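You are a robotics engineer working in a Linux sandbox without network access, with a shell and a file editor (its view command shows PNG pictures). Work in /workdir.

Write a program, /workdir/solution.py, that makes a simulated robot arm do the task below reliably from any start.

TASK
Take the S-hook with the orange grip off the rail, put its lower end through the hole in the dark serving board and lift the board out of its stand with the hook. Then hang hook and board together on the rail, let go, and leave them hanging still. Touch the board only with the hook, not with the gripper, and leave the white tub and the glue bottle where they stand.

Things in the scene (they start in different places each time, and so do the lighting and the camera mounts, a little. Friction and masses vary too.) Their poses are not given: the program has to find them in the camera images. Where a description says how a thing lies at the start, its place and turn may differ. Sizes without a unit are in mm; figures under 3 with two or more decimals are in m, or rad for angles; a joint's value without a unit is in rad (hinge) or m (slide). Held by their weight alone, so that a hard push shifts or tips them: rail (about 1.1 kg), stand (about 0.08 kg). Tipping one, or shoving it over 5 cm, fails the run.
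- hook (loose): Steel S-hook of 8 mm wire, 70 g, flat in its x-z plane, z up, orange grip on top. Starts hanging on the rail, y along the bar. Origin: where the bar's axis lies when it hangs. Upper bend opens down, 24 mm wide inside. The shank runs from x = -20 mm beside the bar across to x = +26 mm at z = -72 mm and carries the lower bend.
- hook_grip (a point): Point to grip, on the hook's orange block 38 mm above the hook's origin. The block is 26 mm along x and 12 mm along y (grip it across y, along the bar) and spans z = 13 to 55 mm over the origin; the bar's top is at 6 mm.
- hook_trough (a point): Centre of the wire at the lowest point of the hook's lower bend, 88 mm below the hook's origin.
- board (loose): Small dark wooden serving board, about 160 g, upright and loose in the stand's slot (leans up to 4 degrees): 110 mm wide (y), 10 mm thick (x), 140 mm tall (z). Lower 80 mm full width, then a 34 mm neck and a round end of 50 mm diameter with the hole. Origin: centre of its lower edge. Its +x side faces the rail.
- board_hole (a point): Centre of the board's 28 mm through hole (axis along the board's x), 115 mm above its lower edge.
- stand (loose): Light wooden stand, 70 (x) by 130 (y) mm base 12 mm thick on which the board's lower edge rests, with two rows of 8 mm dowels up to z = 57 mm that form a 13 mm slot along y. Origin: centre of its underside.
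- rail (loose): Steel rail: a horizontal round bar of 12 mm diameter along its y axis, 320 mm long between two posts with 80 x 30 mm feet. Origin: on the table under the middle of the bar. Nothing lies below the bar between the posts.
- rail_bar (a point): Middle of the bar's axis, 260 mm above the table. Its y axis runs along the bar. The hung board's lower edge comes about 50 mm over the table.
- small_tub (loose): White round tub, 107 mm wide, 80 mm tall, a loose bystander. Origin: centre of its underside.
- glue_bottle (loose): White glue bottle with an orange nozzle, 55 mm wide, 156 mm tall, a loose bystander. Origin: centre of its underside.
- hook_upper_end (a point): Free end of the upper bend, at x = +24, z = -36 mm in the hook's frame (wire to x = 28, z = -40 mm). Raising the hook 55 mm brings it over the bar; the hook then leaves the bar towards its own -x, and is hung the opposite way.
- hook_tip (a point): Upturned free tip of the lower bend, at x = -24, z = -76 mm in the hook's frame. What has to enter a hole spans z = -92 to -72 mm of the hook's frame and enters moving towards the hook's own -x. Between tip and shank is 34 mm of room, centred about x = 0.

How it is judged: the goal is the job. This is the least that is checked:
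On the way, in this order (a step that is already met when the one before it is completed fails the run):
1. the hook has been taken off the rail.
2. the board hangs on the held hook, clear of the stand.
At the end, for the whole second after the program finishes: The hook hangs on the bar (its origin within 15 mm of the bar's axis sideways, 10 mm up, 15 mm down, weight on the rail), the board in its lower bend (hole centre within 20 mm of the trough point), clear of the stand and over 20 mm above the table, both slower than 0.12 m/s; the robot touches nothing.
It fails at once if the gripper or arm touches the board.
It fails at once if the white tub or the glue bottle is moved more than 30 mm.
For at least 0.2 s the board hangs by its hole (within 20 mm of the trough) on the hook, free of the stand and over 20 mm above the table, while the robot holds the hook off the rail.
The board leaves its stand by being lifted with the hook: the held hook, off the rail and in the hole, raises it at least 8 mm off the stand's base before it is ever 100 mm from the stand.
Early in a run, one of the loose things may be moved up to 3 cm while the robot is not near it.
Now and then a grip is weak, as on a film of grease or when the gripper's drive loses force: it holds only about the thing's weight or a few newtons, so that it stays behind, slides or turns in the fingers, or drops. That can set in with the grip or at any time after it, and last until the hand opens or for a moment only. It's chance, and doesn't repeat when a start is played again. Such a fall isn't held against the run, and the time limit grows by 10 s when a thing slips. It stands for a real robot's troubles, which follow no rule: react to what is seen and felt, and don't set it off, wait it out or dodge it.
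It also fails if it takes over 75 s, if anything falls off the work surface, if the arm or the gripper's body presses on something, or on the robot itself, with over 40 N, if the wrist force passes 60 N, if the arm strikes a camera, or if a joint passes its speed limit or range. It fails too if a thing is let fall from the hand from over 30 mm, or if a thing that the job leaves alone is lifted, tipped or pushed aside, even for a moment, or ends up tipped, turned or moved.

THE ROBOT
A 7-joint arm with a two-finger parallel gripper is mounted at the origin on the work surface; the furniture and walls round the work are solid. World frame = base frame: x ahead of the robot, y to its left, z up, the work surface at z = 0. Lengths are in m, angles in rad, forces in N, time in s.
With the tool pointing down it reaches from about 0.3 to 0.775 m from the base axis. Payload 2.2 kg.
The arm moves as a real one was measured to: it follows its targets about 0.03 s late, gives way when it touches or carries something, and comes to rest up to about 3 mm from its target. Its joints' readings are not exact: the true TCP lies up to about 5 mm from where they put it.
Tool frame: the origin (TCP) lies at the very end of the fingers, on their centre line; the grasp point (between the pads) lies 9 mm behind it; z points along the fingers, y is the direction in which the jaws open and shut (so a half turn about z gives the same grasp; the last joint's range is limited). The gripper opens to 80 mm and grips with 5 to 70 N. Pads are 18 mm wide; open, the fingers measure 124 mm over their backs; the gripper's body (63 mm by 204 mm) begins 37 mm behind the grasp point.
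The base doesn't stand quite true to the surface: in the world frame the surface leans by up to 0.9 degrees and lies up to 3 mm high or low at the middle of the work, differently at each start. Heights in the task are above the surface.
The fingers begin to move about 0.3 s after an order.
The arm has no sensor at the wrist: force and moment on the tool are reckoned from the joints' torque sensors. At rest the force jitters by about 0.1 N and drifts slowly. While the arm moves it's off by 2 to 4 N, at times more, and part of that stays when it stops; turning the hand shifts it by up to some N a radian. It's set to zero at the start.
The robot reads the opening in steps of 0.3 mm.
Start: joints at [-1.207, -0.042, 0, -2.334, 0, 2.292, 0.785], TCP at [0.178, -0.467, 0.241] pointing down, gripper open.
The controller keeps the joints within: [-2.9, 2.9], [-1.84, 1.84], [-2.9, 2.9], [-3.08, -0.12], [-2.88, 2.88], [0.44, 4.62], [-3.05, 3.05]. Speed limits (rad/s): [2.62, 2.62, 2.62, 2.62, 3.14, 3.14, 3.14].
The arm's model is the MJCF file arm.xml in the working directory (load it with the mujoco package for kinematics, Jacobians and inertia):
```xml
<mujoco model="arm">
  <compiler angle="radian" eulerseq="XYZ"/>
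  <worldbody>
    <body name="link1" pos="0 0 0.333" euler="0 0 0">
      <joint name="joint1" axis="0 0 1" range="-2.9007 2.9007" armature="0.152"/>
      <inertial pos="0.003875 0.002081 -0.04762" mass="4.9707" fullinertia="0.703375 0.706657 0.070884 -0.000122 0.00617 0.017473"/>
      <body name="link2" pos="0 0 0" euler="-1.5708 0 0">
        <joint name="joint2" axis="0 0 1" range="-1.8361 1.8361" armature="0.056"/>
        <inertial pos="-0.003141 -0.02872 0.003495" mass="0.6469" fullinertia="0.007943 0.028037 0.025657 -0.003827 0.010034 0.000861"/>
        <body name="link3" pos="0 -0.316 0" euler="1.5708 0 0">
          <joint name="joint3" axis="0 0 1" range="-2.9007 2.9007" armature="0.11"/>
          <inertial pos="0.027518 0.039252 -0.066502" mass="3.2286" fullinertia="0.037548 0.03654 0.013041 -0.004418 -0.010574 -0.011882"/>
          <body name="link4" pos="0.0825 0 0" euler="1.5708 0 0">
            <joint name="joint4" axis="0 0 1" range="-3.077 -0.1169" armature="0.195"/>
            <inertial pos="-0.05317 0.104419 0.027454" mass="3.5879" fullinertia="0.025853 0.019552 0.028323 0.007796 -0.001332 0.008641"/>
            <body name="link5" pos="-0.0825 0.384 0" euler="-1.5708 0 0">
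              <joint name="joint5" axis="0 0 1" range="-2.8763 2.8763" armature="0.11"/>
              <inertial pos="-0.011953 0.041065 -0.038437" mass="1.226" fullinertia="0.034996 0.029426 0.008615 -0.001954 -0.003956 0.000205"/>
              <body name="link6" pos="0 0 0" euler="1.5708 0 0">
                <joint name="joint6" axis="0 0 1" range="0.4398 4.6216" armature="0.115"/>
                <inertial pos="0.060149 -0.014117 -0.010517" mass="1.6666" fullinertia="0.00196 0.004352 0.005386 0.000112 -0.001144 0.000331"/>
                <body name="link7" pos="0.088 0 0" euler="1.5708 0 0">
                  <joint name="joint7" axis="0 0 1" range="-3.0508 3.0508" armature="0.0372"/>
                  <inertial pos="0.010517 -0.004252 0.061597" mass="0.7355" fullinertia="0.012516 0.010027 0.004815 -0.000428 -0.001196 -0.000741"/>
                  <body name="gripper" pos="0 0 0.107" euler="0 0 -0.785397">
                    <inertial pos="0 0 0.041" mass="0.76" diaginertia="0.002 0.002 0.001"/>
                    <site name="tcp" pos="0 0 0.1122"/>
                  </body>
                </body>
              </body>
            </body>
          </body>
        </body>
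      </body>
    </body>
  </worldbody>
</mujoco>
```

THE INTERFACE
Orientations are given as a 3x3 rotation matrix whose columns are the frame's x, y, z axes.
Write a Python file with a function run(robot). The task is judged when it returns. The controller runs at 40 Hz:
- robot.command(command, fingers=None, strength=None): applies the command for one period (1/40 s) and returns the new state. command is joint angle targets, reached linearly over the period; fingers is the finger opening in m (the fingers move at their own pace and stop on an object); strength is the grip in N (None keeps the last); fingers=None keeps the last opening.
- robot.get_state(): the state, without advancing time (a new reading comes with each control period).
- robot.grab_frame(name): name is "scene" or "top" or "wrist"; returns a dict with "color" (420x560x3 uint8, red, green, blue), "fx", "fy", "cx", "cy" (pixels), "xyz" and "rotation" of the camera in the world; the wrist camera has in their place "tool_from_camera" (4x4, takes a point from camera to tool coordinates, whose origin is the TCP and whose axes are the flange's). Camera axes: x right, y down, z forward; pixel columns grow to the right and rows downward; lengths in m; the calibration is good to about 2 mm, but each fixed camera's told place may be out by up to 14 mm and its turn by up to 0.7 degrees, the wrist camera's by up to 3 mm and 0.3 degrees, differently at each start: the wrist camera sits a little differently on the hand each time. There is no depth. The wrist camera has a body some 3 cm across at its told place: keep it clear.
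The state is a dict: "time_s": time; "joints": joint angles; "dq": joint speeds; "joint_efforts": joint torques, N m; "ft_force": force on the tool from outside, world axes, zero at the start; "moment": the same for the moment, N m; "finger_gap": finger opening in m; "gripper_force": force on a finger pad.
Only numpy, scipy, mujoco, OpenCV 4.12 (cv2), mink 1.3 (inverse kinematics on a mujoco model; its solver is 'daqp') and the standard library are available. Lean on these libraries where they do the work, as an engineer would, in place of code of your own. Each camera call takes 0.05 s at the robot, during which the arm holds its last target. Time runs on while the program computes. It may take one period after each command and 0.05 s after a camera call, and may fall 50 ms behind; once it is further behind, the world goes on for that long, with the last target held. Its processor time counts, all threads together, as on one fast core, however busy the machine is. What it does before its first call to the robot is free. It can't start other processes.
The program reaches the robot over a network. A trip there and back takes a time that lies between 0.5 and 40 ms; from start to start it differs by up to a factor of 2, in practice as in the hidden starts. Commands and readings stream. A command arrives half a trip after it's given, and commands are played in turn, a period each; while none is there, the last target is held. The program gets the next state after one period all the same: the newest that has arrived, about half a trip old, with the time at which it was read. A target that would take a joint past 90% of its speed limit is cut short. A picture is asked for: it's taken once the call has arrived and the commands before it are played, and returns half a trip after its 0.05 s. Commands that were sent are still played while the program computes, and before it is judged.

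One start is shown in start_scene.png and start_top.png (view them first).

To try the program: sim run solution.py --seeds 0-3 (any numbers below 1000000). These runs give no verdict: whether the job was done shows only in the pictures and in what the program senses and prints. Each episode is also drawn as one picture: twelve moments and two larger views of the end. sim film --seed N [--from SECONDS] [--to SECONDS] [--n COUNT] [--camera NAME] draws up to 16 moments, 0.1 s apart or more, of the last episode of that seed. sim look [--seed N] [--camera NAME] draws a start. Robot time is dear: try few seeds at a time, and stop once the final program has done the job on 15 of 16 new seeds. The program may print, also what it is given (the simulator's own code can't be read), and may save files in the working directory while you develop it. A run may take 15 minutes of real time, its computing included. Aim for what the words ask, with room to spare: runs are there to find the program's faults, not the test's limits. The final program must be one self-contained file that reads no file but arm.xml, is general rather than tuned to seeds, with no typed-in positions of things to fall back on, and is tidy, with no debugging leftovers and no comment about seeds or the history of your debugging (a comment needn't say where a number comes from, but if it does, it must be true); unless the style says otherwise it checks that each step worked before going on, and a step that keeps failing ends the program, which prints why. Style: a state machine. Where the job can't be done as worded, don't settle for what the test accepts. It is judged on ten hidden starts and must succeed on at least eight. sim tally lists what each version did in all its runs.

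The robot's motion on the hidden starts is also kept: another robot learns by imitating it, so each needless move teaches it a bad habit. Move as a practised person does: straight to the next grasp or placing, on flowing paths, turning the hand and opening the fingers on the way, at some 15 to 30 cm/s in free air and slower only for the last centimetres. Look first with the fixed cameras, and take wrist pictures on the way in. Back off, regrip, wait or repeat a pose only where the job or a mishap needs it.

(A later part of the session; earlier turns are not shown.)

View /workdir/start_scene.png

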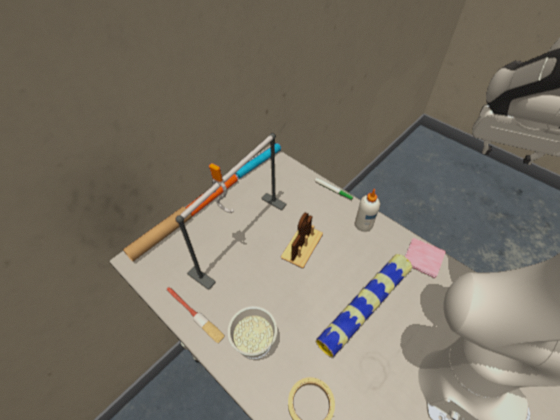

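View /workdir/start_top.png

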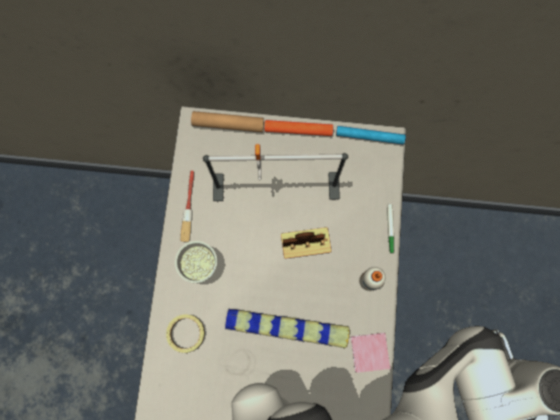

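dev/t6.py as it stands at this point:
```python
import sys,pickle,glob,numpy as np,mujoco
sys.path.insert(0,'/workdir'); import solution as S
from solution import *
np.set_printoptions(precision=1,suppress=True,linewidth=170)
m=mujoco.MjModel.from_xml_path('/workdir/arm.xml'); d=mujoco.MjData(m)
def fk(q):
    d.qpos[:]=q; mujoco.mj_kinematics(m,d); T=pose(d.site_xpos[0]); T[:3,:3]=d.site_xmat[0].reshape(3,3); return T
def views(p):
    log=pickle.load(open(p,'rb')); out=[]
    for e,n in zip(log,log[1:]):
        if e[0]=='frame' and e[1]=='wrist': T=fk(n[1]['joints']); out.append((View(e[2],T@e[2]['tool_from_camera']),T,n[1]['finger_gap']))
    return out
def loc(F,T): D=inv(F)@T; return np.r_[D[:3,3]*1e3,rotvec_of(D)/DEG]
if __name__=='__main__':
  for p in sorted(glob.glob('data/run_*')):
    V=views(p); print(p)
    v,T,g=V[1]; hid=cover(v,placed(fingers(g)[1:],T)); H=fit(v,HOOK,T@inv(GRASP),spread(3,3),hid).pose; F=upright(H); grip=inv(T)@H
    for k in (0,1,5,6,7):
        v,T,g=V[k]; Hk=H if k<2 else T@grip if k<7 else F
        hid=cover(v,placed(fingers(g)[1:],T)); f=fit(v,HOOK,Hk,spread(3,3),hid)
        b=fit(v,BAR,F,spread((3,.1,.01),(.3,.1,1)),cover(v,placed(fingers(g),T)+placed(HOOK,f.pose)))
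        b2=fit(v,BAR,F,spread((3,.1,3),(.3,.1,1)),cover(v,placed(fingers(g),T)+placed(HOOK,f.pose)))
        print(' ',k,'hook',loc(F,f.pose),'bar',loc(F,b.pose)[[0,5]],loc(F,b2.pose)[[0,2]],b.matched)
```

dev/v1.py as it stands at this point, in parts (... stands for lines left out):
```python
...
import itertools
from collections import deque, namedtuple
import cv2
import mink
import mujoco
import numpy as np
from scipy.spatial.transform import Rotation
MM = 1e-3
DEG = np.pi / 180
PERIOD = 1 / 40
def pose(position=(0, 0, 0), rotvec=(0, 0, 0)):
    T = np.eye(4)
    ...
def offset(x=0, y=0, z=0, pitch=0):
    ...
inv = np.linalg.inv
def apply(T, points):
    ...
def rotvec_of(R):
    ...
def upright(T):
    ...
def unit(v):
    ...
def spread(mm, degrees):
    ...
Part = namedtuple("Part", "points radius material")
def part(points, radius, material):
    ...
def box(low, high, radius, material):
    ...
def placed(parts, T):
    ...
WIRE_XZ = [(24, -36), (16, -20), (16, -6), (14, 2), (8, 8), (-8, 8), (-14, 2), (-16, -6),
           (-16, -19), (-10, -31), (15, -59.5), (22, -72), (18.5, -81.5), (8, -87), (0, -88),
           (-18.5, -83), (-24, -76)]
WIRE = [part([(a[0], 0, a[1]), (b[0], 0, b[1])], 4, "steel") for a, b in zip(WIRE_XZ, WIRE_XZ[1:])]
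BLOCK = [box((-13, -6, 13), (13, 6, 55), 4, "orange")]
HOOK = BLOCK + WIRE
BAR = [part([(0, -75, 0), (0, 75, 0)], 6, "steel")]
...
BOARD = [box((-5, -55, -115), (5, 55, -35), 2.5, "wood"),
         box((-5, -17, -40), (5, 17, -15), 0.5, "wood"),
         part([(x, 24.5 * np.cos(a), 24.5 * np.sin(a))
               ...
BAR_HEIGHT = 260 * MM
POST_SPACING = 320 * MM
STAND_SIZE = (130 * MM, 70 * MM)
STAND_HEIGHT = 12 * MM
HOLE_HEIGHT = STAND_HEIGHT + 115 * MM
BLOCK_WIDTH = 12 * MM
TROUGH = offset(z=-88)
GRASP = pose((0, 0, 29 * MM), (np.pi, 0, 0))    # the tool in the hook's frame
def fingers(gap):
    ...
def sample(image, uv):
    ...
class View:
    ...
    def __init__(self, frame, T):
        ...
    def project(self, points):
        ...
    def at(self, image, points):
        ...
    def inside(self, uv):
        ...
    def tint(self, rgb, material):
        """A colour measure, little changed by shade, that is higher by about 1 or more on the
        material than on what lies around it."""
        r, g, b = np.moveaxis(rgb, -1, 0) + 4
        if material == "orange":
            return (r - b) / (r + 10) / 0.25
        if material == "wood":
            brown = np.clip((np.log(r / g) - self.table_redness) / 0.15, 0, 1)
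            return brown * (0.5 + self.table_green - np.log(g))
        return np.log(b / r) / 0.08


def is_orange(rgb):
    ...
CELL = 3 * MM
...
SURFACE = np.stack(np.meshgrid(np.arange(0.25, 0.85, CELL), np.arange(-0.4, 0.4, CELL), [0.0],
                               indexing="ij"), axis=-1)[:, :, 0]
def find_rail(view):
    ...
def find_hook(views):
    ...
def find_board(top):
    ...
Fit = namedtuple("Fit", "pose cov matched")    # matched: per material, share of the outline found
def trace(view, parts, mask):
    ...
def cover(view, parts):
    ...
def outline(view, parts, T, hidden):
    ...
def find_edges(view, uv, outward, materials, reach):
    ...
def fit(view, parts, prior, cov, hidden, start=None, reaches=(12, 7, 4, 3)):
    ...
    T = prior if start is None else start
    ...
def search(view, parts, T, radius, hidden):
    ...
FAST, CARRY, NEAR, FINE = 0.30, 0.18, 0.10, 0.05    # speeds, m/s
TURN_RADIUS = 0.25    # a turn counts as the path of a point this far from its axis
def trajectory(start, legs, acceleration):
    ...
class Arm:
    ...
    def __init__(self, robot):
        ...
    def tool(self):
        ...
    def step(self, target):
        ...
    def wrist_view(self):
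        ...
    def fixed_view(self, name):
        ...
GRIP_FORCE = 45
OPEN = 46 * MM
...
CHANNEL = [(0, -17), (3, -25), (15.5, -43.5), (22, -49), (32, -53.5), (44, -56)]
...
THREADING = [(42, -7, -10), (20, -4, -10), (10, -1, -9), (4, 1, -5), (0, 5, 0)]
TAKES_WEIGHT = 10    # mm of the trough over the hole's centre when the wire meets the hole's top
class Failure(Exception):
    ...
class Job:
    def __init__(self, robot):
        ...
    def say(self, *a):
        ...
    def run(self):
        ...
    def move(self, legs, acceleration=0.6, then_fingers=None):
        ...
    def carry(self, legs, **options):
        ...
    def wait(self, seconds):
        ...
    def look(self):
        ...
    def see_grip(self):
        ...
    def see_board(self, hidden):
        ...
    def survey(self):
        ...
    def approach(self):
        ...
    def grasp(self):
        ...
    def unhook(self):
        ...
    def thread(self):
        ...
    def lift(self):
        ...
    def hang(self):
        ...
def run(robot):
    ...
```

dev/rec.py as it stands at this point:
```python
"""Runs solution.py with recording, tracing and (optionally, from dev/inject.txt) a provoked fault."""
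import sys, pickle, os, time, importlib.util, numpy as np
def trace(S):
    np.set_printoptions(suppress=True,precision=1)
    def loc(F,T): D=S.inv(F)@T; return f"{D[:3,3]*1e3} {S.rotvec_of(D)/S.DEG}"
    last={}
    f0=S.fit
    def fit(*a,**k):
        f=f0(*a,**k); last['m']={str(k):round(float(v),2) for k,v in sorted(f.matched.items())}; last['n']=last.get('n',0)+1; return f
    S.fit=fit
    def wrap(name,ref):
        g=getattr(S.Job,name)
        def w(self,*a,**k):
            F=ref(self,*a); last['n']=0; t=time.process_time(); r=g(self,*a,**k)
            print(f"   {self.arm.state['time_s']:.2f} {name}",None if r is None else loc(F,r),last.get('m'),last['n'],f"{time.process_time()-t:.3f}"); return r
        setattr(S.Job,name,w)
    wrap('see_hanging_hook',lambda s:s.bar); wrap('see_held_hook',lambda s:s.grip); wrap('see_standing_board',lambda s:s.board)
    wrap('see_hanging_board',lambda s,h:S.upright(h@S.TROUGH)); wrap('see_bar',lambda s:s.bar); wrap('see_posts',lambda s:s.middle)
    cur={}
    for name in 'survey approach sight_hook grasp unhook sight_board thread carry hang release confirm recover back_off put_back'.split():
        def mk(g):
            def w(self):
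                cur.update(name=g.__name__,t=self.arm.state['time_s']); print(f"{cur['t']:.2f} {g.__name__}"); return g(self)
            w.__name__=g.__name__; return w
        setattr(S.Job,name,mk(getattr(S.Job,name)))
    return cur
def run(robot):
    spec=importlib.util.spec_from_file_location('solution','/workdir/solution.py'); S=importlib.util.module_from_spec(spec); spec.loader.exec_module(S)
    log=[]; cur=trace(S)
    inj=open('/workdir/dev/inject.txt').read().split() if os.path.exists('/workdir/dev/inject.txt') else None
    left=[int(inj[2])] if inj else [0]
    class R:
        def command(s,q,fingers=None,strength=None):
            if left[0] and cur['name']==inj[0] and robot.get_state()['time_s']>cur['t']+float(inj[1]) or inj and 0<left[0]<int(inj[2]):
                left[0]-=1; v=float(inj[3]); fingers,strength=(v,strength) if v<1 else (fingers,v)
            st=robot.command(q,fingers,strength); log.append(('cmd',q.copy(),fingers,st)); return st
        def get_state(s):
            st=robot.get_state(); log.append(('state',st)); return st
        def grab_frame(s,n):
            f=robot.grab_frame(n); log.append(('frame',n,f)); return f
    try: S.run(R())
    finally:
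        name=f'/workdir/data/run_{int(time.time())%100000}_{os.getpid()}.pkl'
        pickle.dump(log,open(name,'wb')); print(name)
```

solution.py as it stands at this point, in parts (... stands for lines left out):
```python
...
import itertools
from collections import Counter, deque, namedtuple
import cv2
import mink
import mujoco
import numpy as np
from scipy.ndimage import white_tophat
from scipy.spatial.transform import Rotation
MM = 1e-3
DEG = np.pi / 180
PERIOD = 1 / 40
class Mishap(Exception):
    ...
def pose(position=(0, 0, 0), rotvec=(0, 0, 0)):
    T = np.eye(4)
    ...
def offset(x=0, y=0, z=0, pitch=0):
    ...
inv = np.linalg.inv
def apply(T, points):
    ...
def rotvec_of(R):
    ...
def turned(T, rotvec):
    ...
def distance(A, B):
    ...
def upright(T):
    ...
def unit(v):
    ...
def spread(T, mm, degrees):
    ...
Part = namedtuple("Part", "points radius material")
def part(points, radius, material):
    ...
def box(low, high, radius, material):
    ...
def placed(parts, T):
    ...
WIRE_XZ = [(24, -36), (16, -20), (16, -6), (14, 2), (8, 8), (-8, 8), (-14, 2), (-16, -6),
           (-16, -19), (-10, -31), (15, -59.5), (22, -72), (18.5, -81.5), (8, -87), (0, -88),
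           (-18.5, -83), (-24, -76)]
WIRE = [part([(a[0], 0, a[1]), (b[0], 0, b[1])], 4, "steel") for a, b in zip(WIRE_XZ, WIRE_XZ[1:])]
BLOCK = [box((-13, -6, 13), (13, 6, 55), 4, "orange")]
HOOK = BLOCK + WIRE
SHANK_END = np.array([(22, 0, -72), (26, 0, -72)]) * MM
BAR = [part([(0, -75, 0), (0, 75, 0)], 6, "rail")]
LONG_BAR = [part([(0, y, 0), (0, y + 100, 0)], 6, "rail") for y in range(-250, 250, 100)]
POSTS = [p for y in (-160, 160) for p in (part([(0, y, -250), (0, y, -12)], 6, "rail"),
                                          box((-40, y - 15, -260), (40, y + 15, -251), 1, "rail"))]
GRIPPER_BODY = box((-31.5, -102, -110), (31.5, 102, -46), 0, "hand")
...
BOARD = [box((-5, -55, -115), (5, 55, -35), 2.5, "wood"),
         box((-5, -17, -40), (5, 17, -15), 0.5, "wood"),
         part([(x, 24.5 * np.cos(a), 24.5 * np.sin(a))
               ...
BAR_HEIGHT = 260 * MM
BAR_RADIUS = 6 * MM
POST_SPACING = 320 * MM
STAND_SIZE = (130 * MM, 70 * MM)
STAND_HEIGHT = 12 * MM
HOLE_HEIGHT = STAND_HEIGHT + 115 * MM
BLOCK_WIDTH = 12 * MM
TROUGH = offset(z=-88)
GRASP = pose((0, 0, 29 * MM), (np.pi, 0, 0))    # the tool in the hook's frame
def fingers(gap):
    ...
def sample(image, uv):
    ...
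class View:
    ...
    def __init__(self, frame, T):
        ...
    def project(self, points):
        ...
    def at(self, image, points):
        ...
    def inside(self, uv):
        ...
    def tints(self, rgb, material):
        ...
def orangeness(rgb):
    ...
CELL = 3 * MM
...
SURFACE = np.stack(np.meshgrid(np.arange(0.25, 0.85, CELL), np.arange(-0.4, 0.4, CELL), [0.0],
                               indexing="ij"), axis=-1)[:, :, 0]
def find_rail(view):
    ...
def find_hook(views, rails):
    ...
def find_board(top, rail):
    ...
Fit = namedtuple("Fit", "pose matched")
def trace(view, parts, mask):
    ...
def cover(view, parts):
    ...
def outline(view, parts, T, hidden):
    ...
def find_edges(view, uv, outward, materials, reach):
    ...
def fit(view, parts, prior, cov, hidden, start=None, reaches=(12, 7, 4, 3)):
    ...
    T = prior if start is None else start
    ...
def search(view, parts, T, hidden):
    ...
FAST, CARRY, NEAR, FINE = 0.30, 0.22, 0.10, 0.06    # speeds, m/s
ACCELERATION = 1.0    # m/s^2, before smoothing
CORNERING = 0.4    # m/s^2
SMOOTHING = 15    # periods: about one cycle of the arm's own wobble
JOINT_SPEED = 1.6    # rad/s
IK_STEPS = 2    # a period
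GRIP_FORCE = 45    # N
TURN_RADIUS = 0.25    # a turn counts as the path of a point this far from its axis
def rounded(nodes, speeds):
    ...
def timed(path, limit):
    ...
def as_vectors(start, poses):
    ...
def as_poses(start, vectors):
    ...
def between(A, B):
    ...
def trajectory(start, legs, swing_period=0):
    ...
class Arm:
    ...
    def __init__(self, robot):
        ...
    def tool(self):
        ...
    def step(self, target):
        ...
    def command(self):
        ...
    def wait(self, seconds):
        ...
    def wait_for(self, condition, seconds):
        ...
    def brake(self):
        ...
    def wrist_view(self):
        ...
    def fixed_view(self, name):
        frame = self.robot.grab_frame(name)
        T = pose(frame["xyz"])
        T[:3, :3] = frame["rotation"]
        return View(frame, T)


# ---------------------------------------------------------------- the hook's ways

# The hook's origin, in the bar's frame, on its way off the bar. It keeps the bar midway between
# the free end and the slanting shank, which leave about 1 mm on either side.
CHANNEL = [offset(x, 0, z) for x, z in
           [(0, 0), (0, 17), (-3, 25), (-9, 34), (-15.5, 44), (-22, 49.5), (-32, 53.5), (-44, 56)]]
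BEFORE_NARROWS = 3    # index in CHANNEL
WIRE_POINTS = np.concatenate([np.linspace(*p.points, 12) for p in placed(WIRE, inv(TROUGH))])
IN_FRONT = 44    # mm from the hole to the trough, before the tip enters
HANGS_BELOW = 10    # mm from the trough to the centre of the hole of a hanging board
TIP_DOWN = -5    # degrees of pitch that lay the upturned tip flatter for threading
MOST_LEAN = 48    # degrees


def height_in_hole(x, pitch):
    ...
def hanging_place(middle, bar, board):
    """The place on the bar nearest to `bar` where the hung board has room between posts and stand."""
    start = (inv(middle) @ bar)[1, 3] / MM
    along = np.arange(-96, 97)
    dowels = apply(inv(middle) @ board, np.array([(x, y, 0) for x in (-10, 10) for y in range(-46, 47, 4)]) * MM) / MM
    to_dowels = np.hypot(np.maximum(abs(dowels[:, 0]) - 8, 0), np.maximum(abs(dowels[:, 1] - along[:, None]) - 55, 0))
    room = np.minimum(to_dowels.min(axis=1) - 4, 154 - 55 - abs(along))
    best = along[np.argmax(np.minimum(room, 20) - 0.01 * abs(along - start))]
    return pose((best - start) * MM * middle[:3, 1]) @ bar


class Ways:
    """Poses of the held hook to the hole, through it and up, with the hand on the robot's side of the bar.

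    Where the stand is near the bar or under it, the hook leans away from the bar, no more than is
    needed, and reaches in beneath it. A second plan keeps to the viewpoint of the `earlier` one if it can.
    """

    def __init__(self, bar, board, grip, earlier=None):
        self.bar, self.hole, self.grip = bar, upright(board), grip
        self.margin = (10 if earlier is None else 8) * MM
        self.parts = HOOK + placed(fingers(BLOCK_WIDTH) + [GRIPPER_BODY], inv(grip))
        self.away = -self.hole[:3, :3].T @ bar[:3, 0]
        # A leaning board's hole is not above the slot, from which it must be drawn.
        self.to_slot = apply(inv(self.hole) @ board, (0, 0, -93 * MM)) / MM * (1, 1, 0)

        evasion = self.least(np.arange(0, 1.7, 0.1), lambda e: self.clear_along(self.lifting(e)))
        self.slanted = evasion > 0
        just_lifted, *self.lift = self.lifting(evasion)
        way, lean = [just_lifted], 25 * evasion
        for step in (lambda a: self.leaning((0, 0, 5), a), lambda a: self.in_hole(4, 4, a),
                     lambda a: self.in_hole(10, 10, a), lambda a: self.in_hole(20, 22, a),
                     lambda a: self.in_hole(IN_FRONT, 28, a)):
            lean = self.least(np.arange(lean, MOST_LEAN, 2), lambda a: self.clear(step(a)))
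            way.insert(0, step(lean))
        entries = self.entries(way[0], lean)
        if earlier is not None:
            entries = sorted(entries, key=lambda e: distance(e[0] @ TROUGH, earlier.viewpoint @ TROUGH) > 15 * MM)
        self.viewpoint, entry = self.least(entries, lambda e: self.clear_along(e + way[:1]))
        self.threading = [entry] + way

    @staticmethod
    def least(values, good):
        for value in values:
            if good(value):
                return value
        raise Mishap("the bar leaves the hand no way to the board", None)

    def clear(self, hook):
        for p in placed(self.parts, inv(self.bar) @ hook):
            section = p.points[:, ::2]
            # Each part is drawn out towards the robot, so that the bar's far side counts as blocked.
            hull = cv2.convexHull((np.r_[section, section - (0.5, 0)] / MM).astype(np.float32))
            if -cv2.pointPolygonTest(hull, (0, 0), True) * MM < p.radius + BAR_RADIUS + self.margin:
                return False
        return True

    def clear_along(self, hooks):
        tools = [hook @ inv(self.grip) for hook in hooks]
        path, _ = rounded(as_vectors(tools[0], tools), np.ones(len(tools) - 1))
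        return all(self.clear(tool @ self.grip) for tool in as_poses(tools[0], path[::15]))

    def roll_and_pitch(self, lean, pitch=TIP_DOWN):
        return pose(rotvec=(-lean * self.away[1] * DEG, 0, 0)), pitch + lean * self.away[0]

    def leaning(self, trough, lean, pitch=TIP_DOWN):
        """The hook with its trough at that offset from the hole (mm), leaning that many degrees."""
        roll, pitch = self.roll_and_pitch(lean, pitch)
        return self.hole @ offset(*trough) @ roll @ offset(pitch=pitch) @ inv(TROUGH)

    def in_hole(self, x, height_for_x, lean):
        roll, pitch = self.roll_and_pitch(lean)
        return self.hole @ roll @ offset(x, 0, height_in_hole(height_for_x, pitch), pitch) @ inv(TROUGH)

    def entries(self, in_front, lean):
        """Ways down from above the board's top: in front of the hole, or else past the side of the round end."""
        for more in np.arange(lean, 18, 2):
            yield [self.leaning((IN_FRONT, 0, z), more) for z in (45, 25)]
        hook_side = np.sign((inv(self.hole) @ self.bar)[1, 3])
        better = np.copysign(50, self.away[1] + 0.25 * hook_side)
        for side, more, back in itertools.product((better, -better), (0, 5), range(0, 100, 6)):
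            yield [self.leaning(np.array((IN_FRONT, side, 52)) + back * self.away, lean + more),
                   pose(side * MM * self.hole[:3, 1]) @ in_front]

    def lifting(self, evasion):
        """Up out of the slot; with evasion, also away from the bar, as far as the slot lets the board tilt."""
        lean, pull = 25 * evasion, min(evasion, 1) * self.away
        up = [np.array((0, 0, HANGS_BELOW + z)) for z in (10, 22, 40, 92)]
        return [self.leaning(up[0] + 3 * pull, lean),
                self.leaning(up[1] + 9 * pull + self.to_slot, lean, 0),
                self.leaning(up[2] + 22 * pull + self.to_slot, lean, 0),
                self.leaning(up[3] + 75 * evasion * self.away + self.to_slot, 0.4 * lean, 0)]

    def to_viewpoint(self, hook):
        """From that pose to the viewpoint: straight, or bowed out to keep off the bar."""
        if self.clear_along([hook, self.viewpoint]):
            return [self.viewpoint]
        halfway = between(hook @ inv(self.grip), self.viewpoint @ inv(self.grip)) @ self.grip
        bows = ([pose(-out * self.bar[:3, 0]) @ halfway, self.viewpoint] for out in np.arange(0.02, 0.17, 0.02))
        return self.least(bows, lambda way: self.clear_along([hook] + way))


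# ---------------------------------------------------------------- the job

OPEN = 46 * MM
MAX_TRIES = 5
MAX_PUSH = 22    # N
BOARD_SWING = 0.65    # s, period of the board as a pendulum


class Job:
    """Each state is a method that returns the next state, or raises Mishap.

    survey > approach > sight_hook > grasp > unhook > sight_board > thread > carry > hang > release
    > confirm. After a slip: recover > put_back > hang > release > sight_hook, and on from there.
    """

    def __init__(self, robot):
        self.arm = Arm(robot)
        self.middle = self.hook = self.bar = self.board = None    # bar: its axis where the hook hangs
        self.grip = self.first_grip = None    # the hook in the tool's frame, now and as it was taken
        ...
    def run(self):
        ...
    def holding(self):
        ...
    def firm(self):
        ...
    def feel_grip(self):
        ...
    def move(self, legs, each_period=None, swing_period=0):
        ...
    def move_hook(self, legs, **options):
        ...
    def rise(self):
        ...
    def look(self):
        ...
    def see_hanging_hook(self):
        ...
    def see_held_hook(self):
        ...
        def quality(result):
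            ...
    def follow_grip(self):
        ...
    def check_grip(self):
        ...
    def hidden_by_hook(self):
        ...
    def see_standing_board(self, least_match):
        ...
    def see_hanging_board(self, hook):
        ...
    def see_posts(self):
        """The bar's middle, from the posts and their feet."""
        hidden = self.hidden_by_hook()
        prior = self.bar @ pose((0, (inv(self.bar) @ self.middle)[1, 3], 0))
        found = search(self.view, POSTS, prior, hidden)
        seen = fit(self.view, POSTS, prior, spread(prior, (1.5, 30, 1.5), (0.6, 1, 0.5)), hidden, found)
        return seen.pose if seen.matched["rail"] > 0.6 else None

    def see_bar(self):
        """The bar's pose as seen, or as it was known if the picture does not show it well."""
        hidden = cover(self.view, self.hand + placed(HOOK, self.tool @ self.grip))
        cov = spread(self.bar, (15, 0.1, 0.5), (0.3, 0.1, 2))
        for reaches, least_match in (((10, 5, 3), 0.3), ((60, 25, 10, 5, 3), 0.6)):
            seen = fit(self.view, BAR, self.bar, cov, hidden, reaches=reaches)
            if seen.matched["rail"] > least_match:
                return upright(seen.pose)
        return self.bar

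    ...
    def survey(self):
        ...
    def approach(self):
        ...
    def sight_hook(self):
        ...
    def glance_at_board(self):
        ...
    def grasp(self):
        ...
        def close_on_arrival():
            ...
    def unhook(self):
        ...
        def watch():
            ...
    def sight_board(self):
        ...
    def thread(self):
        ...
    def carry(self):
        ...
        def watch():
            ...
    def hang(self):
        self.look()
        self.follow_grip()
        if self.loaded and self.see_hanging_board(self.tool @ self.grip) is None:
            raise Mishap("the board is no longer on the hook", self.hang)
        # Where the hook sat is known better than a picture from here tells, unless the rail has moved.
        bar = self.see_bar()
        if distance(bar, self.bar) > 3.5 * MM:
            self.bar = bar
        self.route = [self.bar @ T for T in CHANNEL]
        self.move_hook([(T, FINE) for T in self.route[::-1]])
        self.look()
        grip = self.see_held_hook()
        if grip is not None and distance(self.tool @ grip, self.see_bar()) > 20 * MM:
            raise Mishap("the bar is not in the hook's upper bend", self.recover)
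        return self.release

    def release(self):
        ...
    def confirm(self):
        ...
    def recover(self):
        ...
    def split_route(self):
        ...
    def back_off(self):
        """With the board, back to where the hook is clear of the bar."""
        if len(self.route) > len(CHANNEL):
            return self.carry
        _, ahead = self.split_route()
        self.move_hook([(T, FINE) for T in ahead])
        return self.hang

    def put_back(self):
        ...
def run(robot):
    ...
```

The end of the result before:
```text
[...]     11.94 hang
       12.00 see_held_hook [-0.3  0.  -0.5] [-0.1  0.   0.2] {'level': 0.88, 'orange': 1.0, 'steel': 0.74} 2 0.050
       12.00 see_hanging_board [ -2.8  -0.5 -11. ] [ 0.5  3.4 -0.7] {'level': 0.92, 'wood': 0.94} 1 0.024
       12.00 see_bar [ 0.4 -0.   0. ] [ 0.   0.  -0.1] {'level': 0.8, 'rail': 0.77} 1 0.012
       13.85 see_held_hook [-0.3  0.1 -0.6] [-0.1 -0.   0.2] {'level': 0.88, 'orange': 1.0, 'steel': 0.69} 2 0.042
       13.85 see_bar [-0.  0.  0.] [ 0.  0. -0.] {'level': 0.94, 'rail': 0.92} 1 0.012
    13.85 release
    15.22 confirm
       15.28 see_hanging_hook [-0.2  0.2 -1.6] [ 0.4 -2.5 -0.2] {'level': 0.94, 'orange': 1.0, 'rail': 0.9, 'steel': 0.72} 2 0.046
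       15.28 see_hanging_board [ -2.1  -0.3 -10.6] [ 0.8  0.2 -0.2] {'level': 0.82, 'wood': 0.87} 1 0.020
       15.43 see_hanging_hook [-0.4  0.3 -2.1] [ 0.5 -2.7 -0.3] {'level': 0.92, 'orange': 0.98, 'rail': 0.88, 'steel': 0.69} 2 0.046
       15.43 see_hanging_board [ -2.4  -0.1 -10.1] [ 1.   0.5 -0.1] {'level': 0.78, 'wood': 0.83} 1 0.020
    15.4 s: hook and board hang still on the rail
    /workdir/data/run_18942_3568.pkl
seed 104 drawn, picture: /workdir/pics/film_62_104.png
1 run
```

```bash
cd /workdir && cat > dev/bars.py <<'E'
import sys; sys.path.insert(0,'dev')
from t6 import *
import v3
def job(M,V,k):
    j=M.Job.__new__(M.Job); v,j.tool,g=V[k]; j.view=M.View.__new__(M.View); j.view.__dict__=v.__dict__; j.hand=placed(fingers(g),j.tool); j.grip=None; return j
for p in sorted(glob.glob('data/old/run_*')+glob.glob('data/run_*')):
    V=views(p); idx=[i for i,x in enumerate(V) if abs(x[2]-.012)<.002]; e=idx[-1]
    if e-idx[0]<5: continue
    j=job(S,V,e); j.grip=inv(GRASP); j.bar=upright(j.tool@j.grip); g=j.see_held_hook(); j.grip=g; j.bar=upright(j.tool@g)@offset(z=-2); bar=j.see_bar(); out=[]
    for M in (v3,S):
        o=[]
        for dx in (0,-2,2,-8,8,-15,15):
            j=job(M,V,e-1); j.grip=g; j.bar=bar@offset(dx); o.append(loc(bar,j.see_bar())[0])
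        out.append(np.array(o))
    print(p[-14:],*out)
E
python dev/bars.py
```

```text
16004_1387.pkl [  0.8   0.8   0.8   0.8   0.8 -15.    0.8] [  0.8   0.8   0.8  -8.    0.8 -15.    0.8]
16115_1472.pkl [1.9 1.9 1.9 1.9 1.9 1.9 1.9] [  1.9   1.9   1.9  -5.7   9.1 -15.    1.9]
16118_1475.pkl [  1.9   1.9   1.9   1.8   1.9 -15.    1.9] [  1.9  -2.    1.9  -5.8   8.  -15.   15. ]
16118_1478.pkl [  0.6   0.6   0.6  -8.    0.6 -15.   15. ] [  0.6   0.6   0.6  -8.    8.  -15.   14. ]
16121_1470.pkl [1.3 1.3 1.2 1.3 1.2 1.3 1.3] [  1.    1.    1.1   1.2   8.  -15.   12.8]
16165_1505.pkl [ 1.2  1.2  1.2  1.2  1.2  1.2 15. ] [  1.2   1.2   1.2  -6.4   8.5 -15.   14.9]
16171_1508.pkl [  1.8   1.8   1.8   1.8   1.8 -15.    1.8] [  1.8   1.8   1.8  -8.    1.9 -19.3  13.1]
16585_1642.pkl [ 1.1  1.1  1.1  1.1  1.1  1.1 15. ] [  1.1   1.1   1.1   1.1   1.1 -15.   15. ]
16587_1643.pkl [  1.6   1.6   1.6  -8.    1.5 -15.    1.5] [  1.2   1.2   1.2  -8.    1.4 -15.   13.2]
16639_1693.pkl [  1.6   1.7   1.7  -8.    8.  -15.   15. ] [  1.4   1.5   1.5  -8.    8.  -15.   15. ]
16710_1736.pkl [  1.9   1.9   1.9   1.9   1.9 -15.    1.9] [  1.9   1.9   1.9   1.9   1.9 -15.   15. ]
16772_1755.pkl [1.6 1.6 1.6 1.6 1.6 1.6 1.6] [  1.6   1.6   1.6   1.6   1.6 -15.    1.6]
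17165_2014.pkl [1.5 1.4 1.5 1.4 1.5 1.4 1.5] [  1.4   1.4   1.4   1.4   1.4 -15.    1.4]
17187_2015.pkl [0.9 0.9 0.9 0.9 0.9 0.9 0.9] [  0.9   0.9   0.9   0.9   0.9 -15.    0.9]
17377_2159.pkl [ 1.2  1.2  1.2  1.2  8.   1.2 15. ] [  1.2   1.2   1.2  -6.3   8.  -15.   15. ]
17379_2160.pkl [1.5 1.5 1.5 1.5 1.5 1.4 1.5] [ 1.5  1.4  1.5  1.4  8.   1.4 15. ]
17381_2158.pkl [ 0.8  0.8  0.8  0.8  8.   0.8 15. ] [ 0.8  0.8  0.8  0.8  8.   0.8 15. ]
17457_2259.pkl [1.4 1.4 1.4 1.4 1.4 1.4 1.4] [  1.4   1.4   1.4  -6.2   1.4 -15.    1.4]
18203_2896.pkl [0.9 0.9 0.9 0.9 0.9 0.9 0.9] [  0.9   0.8   0.9  -6.8   0.9 -15.    0.9]
18615_3226.pkl [1.5 1.5 1.5 1.5 1.5 1.5 1.5] [  1.7   1.6   1.7  -8.    9.1 -15.   13.8]
18616_3225.pkl [1.4 1.4 1.4 1.4 1.4 0.9 1.4] [  1.4   1.4   1.4  -8.    8.  -15.   15. ]
18942_3568.pkl [0.7 0.7 0.7 0.7 0.7 0.7 0.7] [  0.7   0.7   0.7  -8.    0.7 -15.    0.7]
```

```bash
cd /workdir && cat > /tmp/rec104.py <<'E'
import sys; sys.path.insert(0,'dev')
from t6 import *
p='data/run_18942_3568.pkl'; V=views(p); fr=[e[2] for e in pickle.load(open(p,'rb')) if e[0]=='frame' and e[1]=='wrist'][0]
def job(V,k):
    j=Job.__new__(Job); j.view,j.tool,g=V[k]; j.hand=placed(fingers(g),j.tool); j.grip=None; return j
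j=job(V,6); j.grip=inv(GRASP); j.bar=upright(j.tool@j.grip); g=j.see_held_hook(); j.grip=g; j.bar=upright(j.tool@g)@offset(z=-1); j.hook=j.bar; j.middle=j.bar@offset(y=-55); mid=j.see_posts(); bar=j.bar; print(loc(bar,mid))
RAIL=placed(POSTS+[part([(0,y,0),(0,y+80,0)],6,'rail') for y in(-160,-80,0,80)],inv(bar)@mid)
im=cv2.imread('pics/part_2_104.png')[...,::-1]
for k in range(2,15):
    t=cv2.resize(np.ascontiguousarray(im[k//4*225:k//4*225+225,k%4*300:k%4*300+300]),(560,420),interpolation=cv2.INTER_CUBIC)
    best=None
    for x,z in [(-44,56),(-30,50),(-15,40),(0,0),(-30,20),(-20,0),(-40,30),(-20,-20),(-60,56)]:
      for pit in (0,-8,8):
        tool=bar@offset(x,0,z,pit)@inv(g); v=View(dict(fr,color=t),tool@fr['tool_from_camera'])
        hid=cover(v,placed(fingers(.012),tool)+placed(HOOK,tool@g))
        f=fit(v,RAIL,bar,spread(bar,(20,10,20),(1,8,3)),hid,reaches=(25,12,6,4,3))
        if best is None or f.matched['rail']>best[0]: best=(f.matched['rail'],loc(f.pose,tool@g))
    print(round(10+.6*k,1),round(best[0],2),best[1])
E
python /tmp/rec104.py
```

```text
[ -0.6 -43.3  -1.7   0.3  -0.2  -0.3]
11.2 0.88 [-56.4  10.8  45.    0.9  -0.4   2.9]
11.8 0.94 [-49.3   5.4  58.4   0.6   0.1   1.3]
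12.4 0.89 [-43.8   0.6  59.2   0.6   0.1   0.1]
13.0 0.95 [-31.7   0.3  52.7   0.7  -2.   -0.1]
13.6 0.91 [-25.8   1.1  14.7   0.5  -5.1  -0.1]
14.2 0.85 [-19.    2.2  -0.8   0.3  -4.1   0. ]
14.8 0.8 [-26.1   0.5  18.5   0.6  -5.4  -0. ]
15.4 0.94 [-34.7   1.8  48.1   0.5  -2.8   0.1]
16.0 0.82 [-42.9   1.4  58.7   0.5   0.1   0. ]
16.6 0.88 [-39.   -0.3  67.5   0.6   0.2  -0.3]
17.2 0.92 [-10.2  -1.4  48.4   0.6   0.5  -0.5]
17.8 0.93 [ 1.9  0.8 16.3  0.2  0.4 -0.4]
18.4 0.9 [ 1.8  1.7 10.2  0.1  0.4 -0.3]
```

```bash
cd /workdir && sim tally | tail -4; cp dev/v3.py solution.py && python - <<'E'
import pickle,glob
for p in sorted(glob.glob('/workdir/data/inj/*')+glob.glob('/workdir/data/run_16*')):
    log=pickle.load(open(p,'rb')); c=[(round(e[3]['time_s'],2),e[2]) for e in log if e[0]=='cmd' and e[2] not in (0,0.046) and e[3]['time_s']>1]
    print(p[-14:],len(c),c[:1])
s=open('/workdir/solution.py').read()
def rep(a,b,n=1):
    global s
    assert s.count(a)==n,(a,s.count(a)); s=s.replace(a,b)
rep('''        self.move_hook([(T, FINE) for T in self.route[::-1]])
        self.look()
        grip = self.see_held_hook()
''','''        grip, weight = self.grip, self.arm.state["ft_force"][2]
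        looked_at = CHANNEL[-1][0, 3]

        def watch():
            """Until the free end is across the bar, a slip would drive it into the bar."""
            nonlocal looked_at
            if self.arm.state["ft_force"][2] - weight > BEARING:
                raise Mishap("the hook bears on something sooner than expected", self.sight_bar)
            x = (inv(self.bar) @ self.arm.target @ grip)[0, 3]
            if looked_at < END_OVER_BAR and (x > END_OVER_BAR or (not self.firm() and x > looked_at + 3 * MM)):
                looked_at = x
                self.look()
                self.follow_grip()
                if self.grip is not grip:
                    raise Mishap("the hook has slipped in the fingers", self.back_off)

        self.move_hook([(T, FINE) for T in self.route[::-1]], each_period=watch)
        return self.sight_bar

    def sight_bar(self):
        self.look()
        grip = self.see_held_hook()
''')
rep('''BEFORE_NARROWS = 3    # index in CHANNEL
''','''BEFORE_NARROWS = 3    # index in CHANNEL
END_OVER_BAR = -24 * MM    # the origin's x when the free end is right above the bar
''')
rep('''MAX_PUSH = 22    # N
''','''MAX_PUSH = 22    # N
BEARING = 8    # N upward, well above the force reading's error in motion
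''')
rep('''    survey > approach > sight_hook > grasp > unhook > sight_board > thread > carry > hang > release
    > confirm. After a slip: recover > put_back > hang > release > sight_hook, and on from there.
''','''    survey > approach > sight_hook > grasp > unhook > sight_board > thread > carry > hang > sight_bar
    > release > confirm. After a slip, the bare hook is hung up and gripped anew (recover > put_back >
    ... > release > sight_hook); with the board on it, its new place in the hand is measured and used.
''')
rep('''        """With the board, back to where the hook is clear of the bar."""''','''        """Back to where the hook is clear of the bar."""''')
rep('''    def see_bar(self):
''','''    def see_bar(self):
        """The bar's pose as seen, or as it was known if the picture does not show it well."""
''')
rep('''        return bluish - 1.5 * np.log(g) if material == "rail" else bluish
''','''        # Darkness helps to find the rail, but would mix the hook's thin wire up with shadows.
        return bluish - 1.5 * np.log(g) if material == "rail" else bluish
''')
rep('''A colour measure, little changed by shade, that is higher by about 1 or more on the
        material than on what lies around it."""''','''A colour measure that is higher by about 1 or more on the material than on what lies around it."""''')
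open('/workdir/solution.py','w').write(s)
E
sed -i 's/carry hang release/carry hang sight_bar release/' dev/rec.py
```

```text
version 7, dev/rec.py: 1 runs, on seeds 21; peak wrist force 3 N, highest fall 0 mm, largest shift of a thing to be left alone 0 mm
version 8, dev/rec.py: 5 runs, on seeds 32,35,38,104; peak wrist force 4 N, highest fall 0 mm, largest shift of a thing to be left alone 0 mm
version 9, solution.py: 8 runs, on seeds 100-107; peak wrist force 5 N, highest fall 2 mm, largest shift of a thing to be left alone 0 mm
The program as it stands hasn't run.
17006_1908.pkl 32 [(4.66, 0.014)]
17048_1941.pkl 6 [(6.89, 0.02)]
16585_1642.pkl 0 []
16587_1643.pkl 0 []
16639_1693.pkl 1 [(6.44, 0.0125)]
16710_1736.pkl 2 [(6.78, 0.013)]
16772_1755.pkl 3 [(9.39, 0.013)]
```

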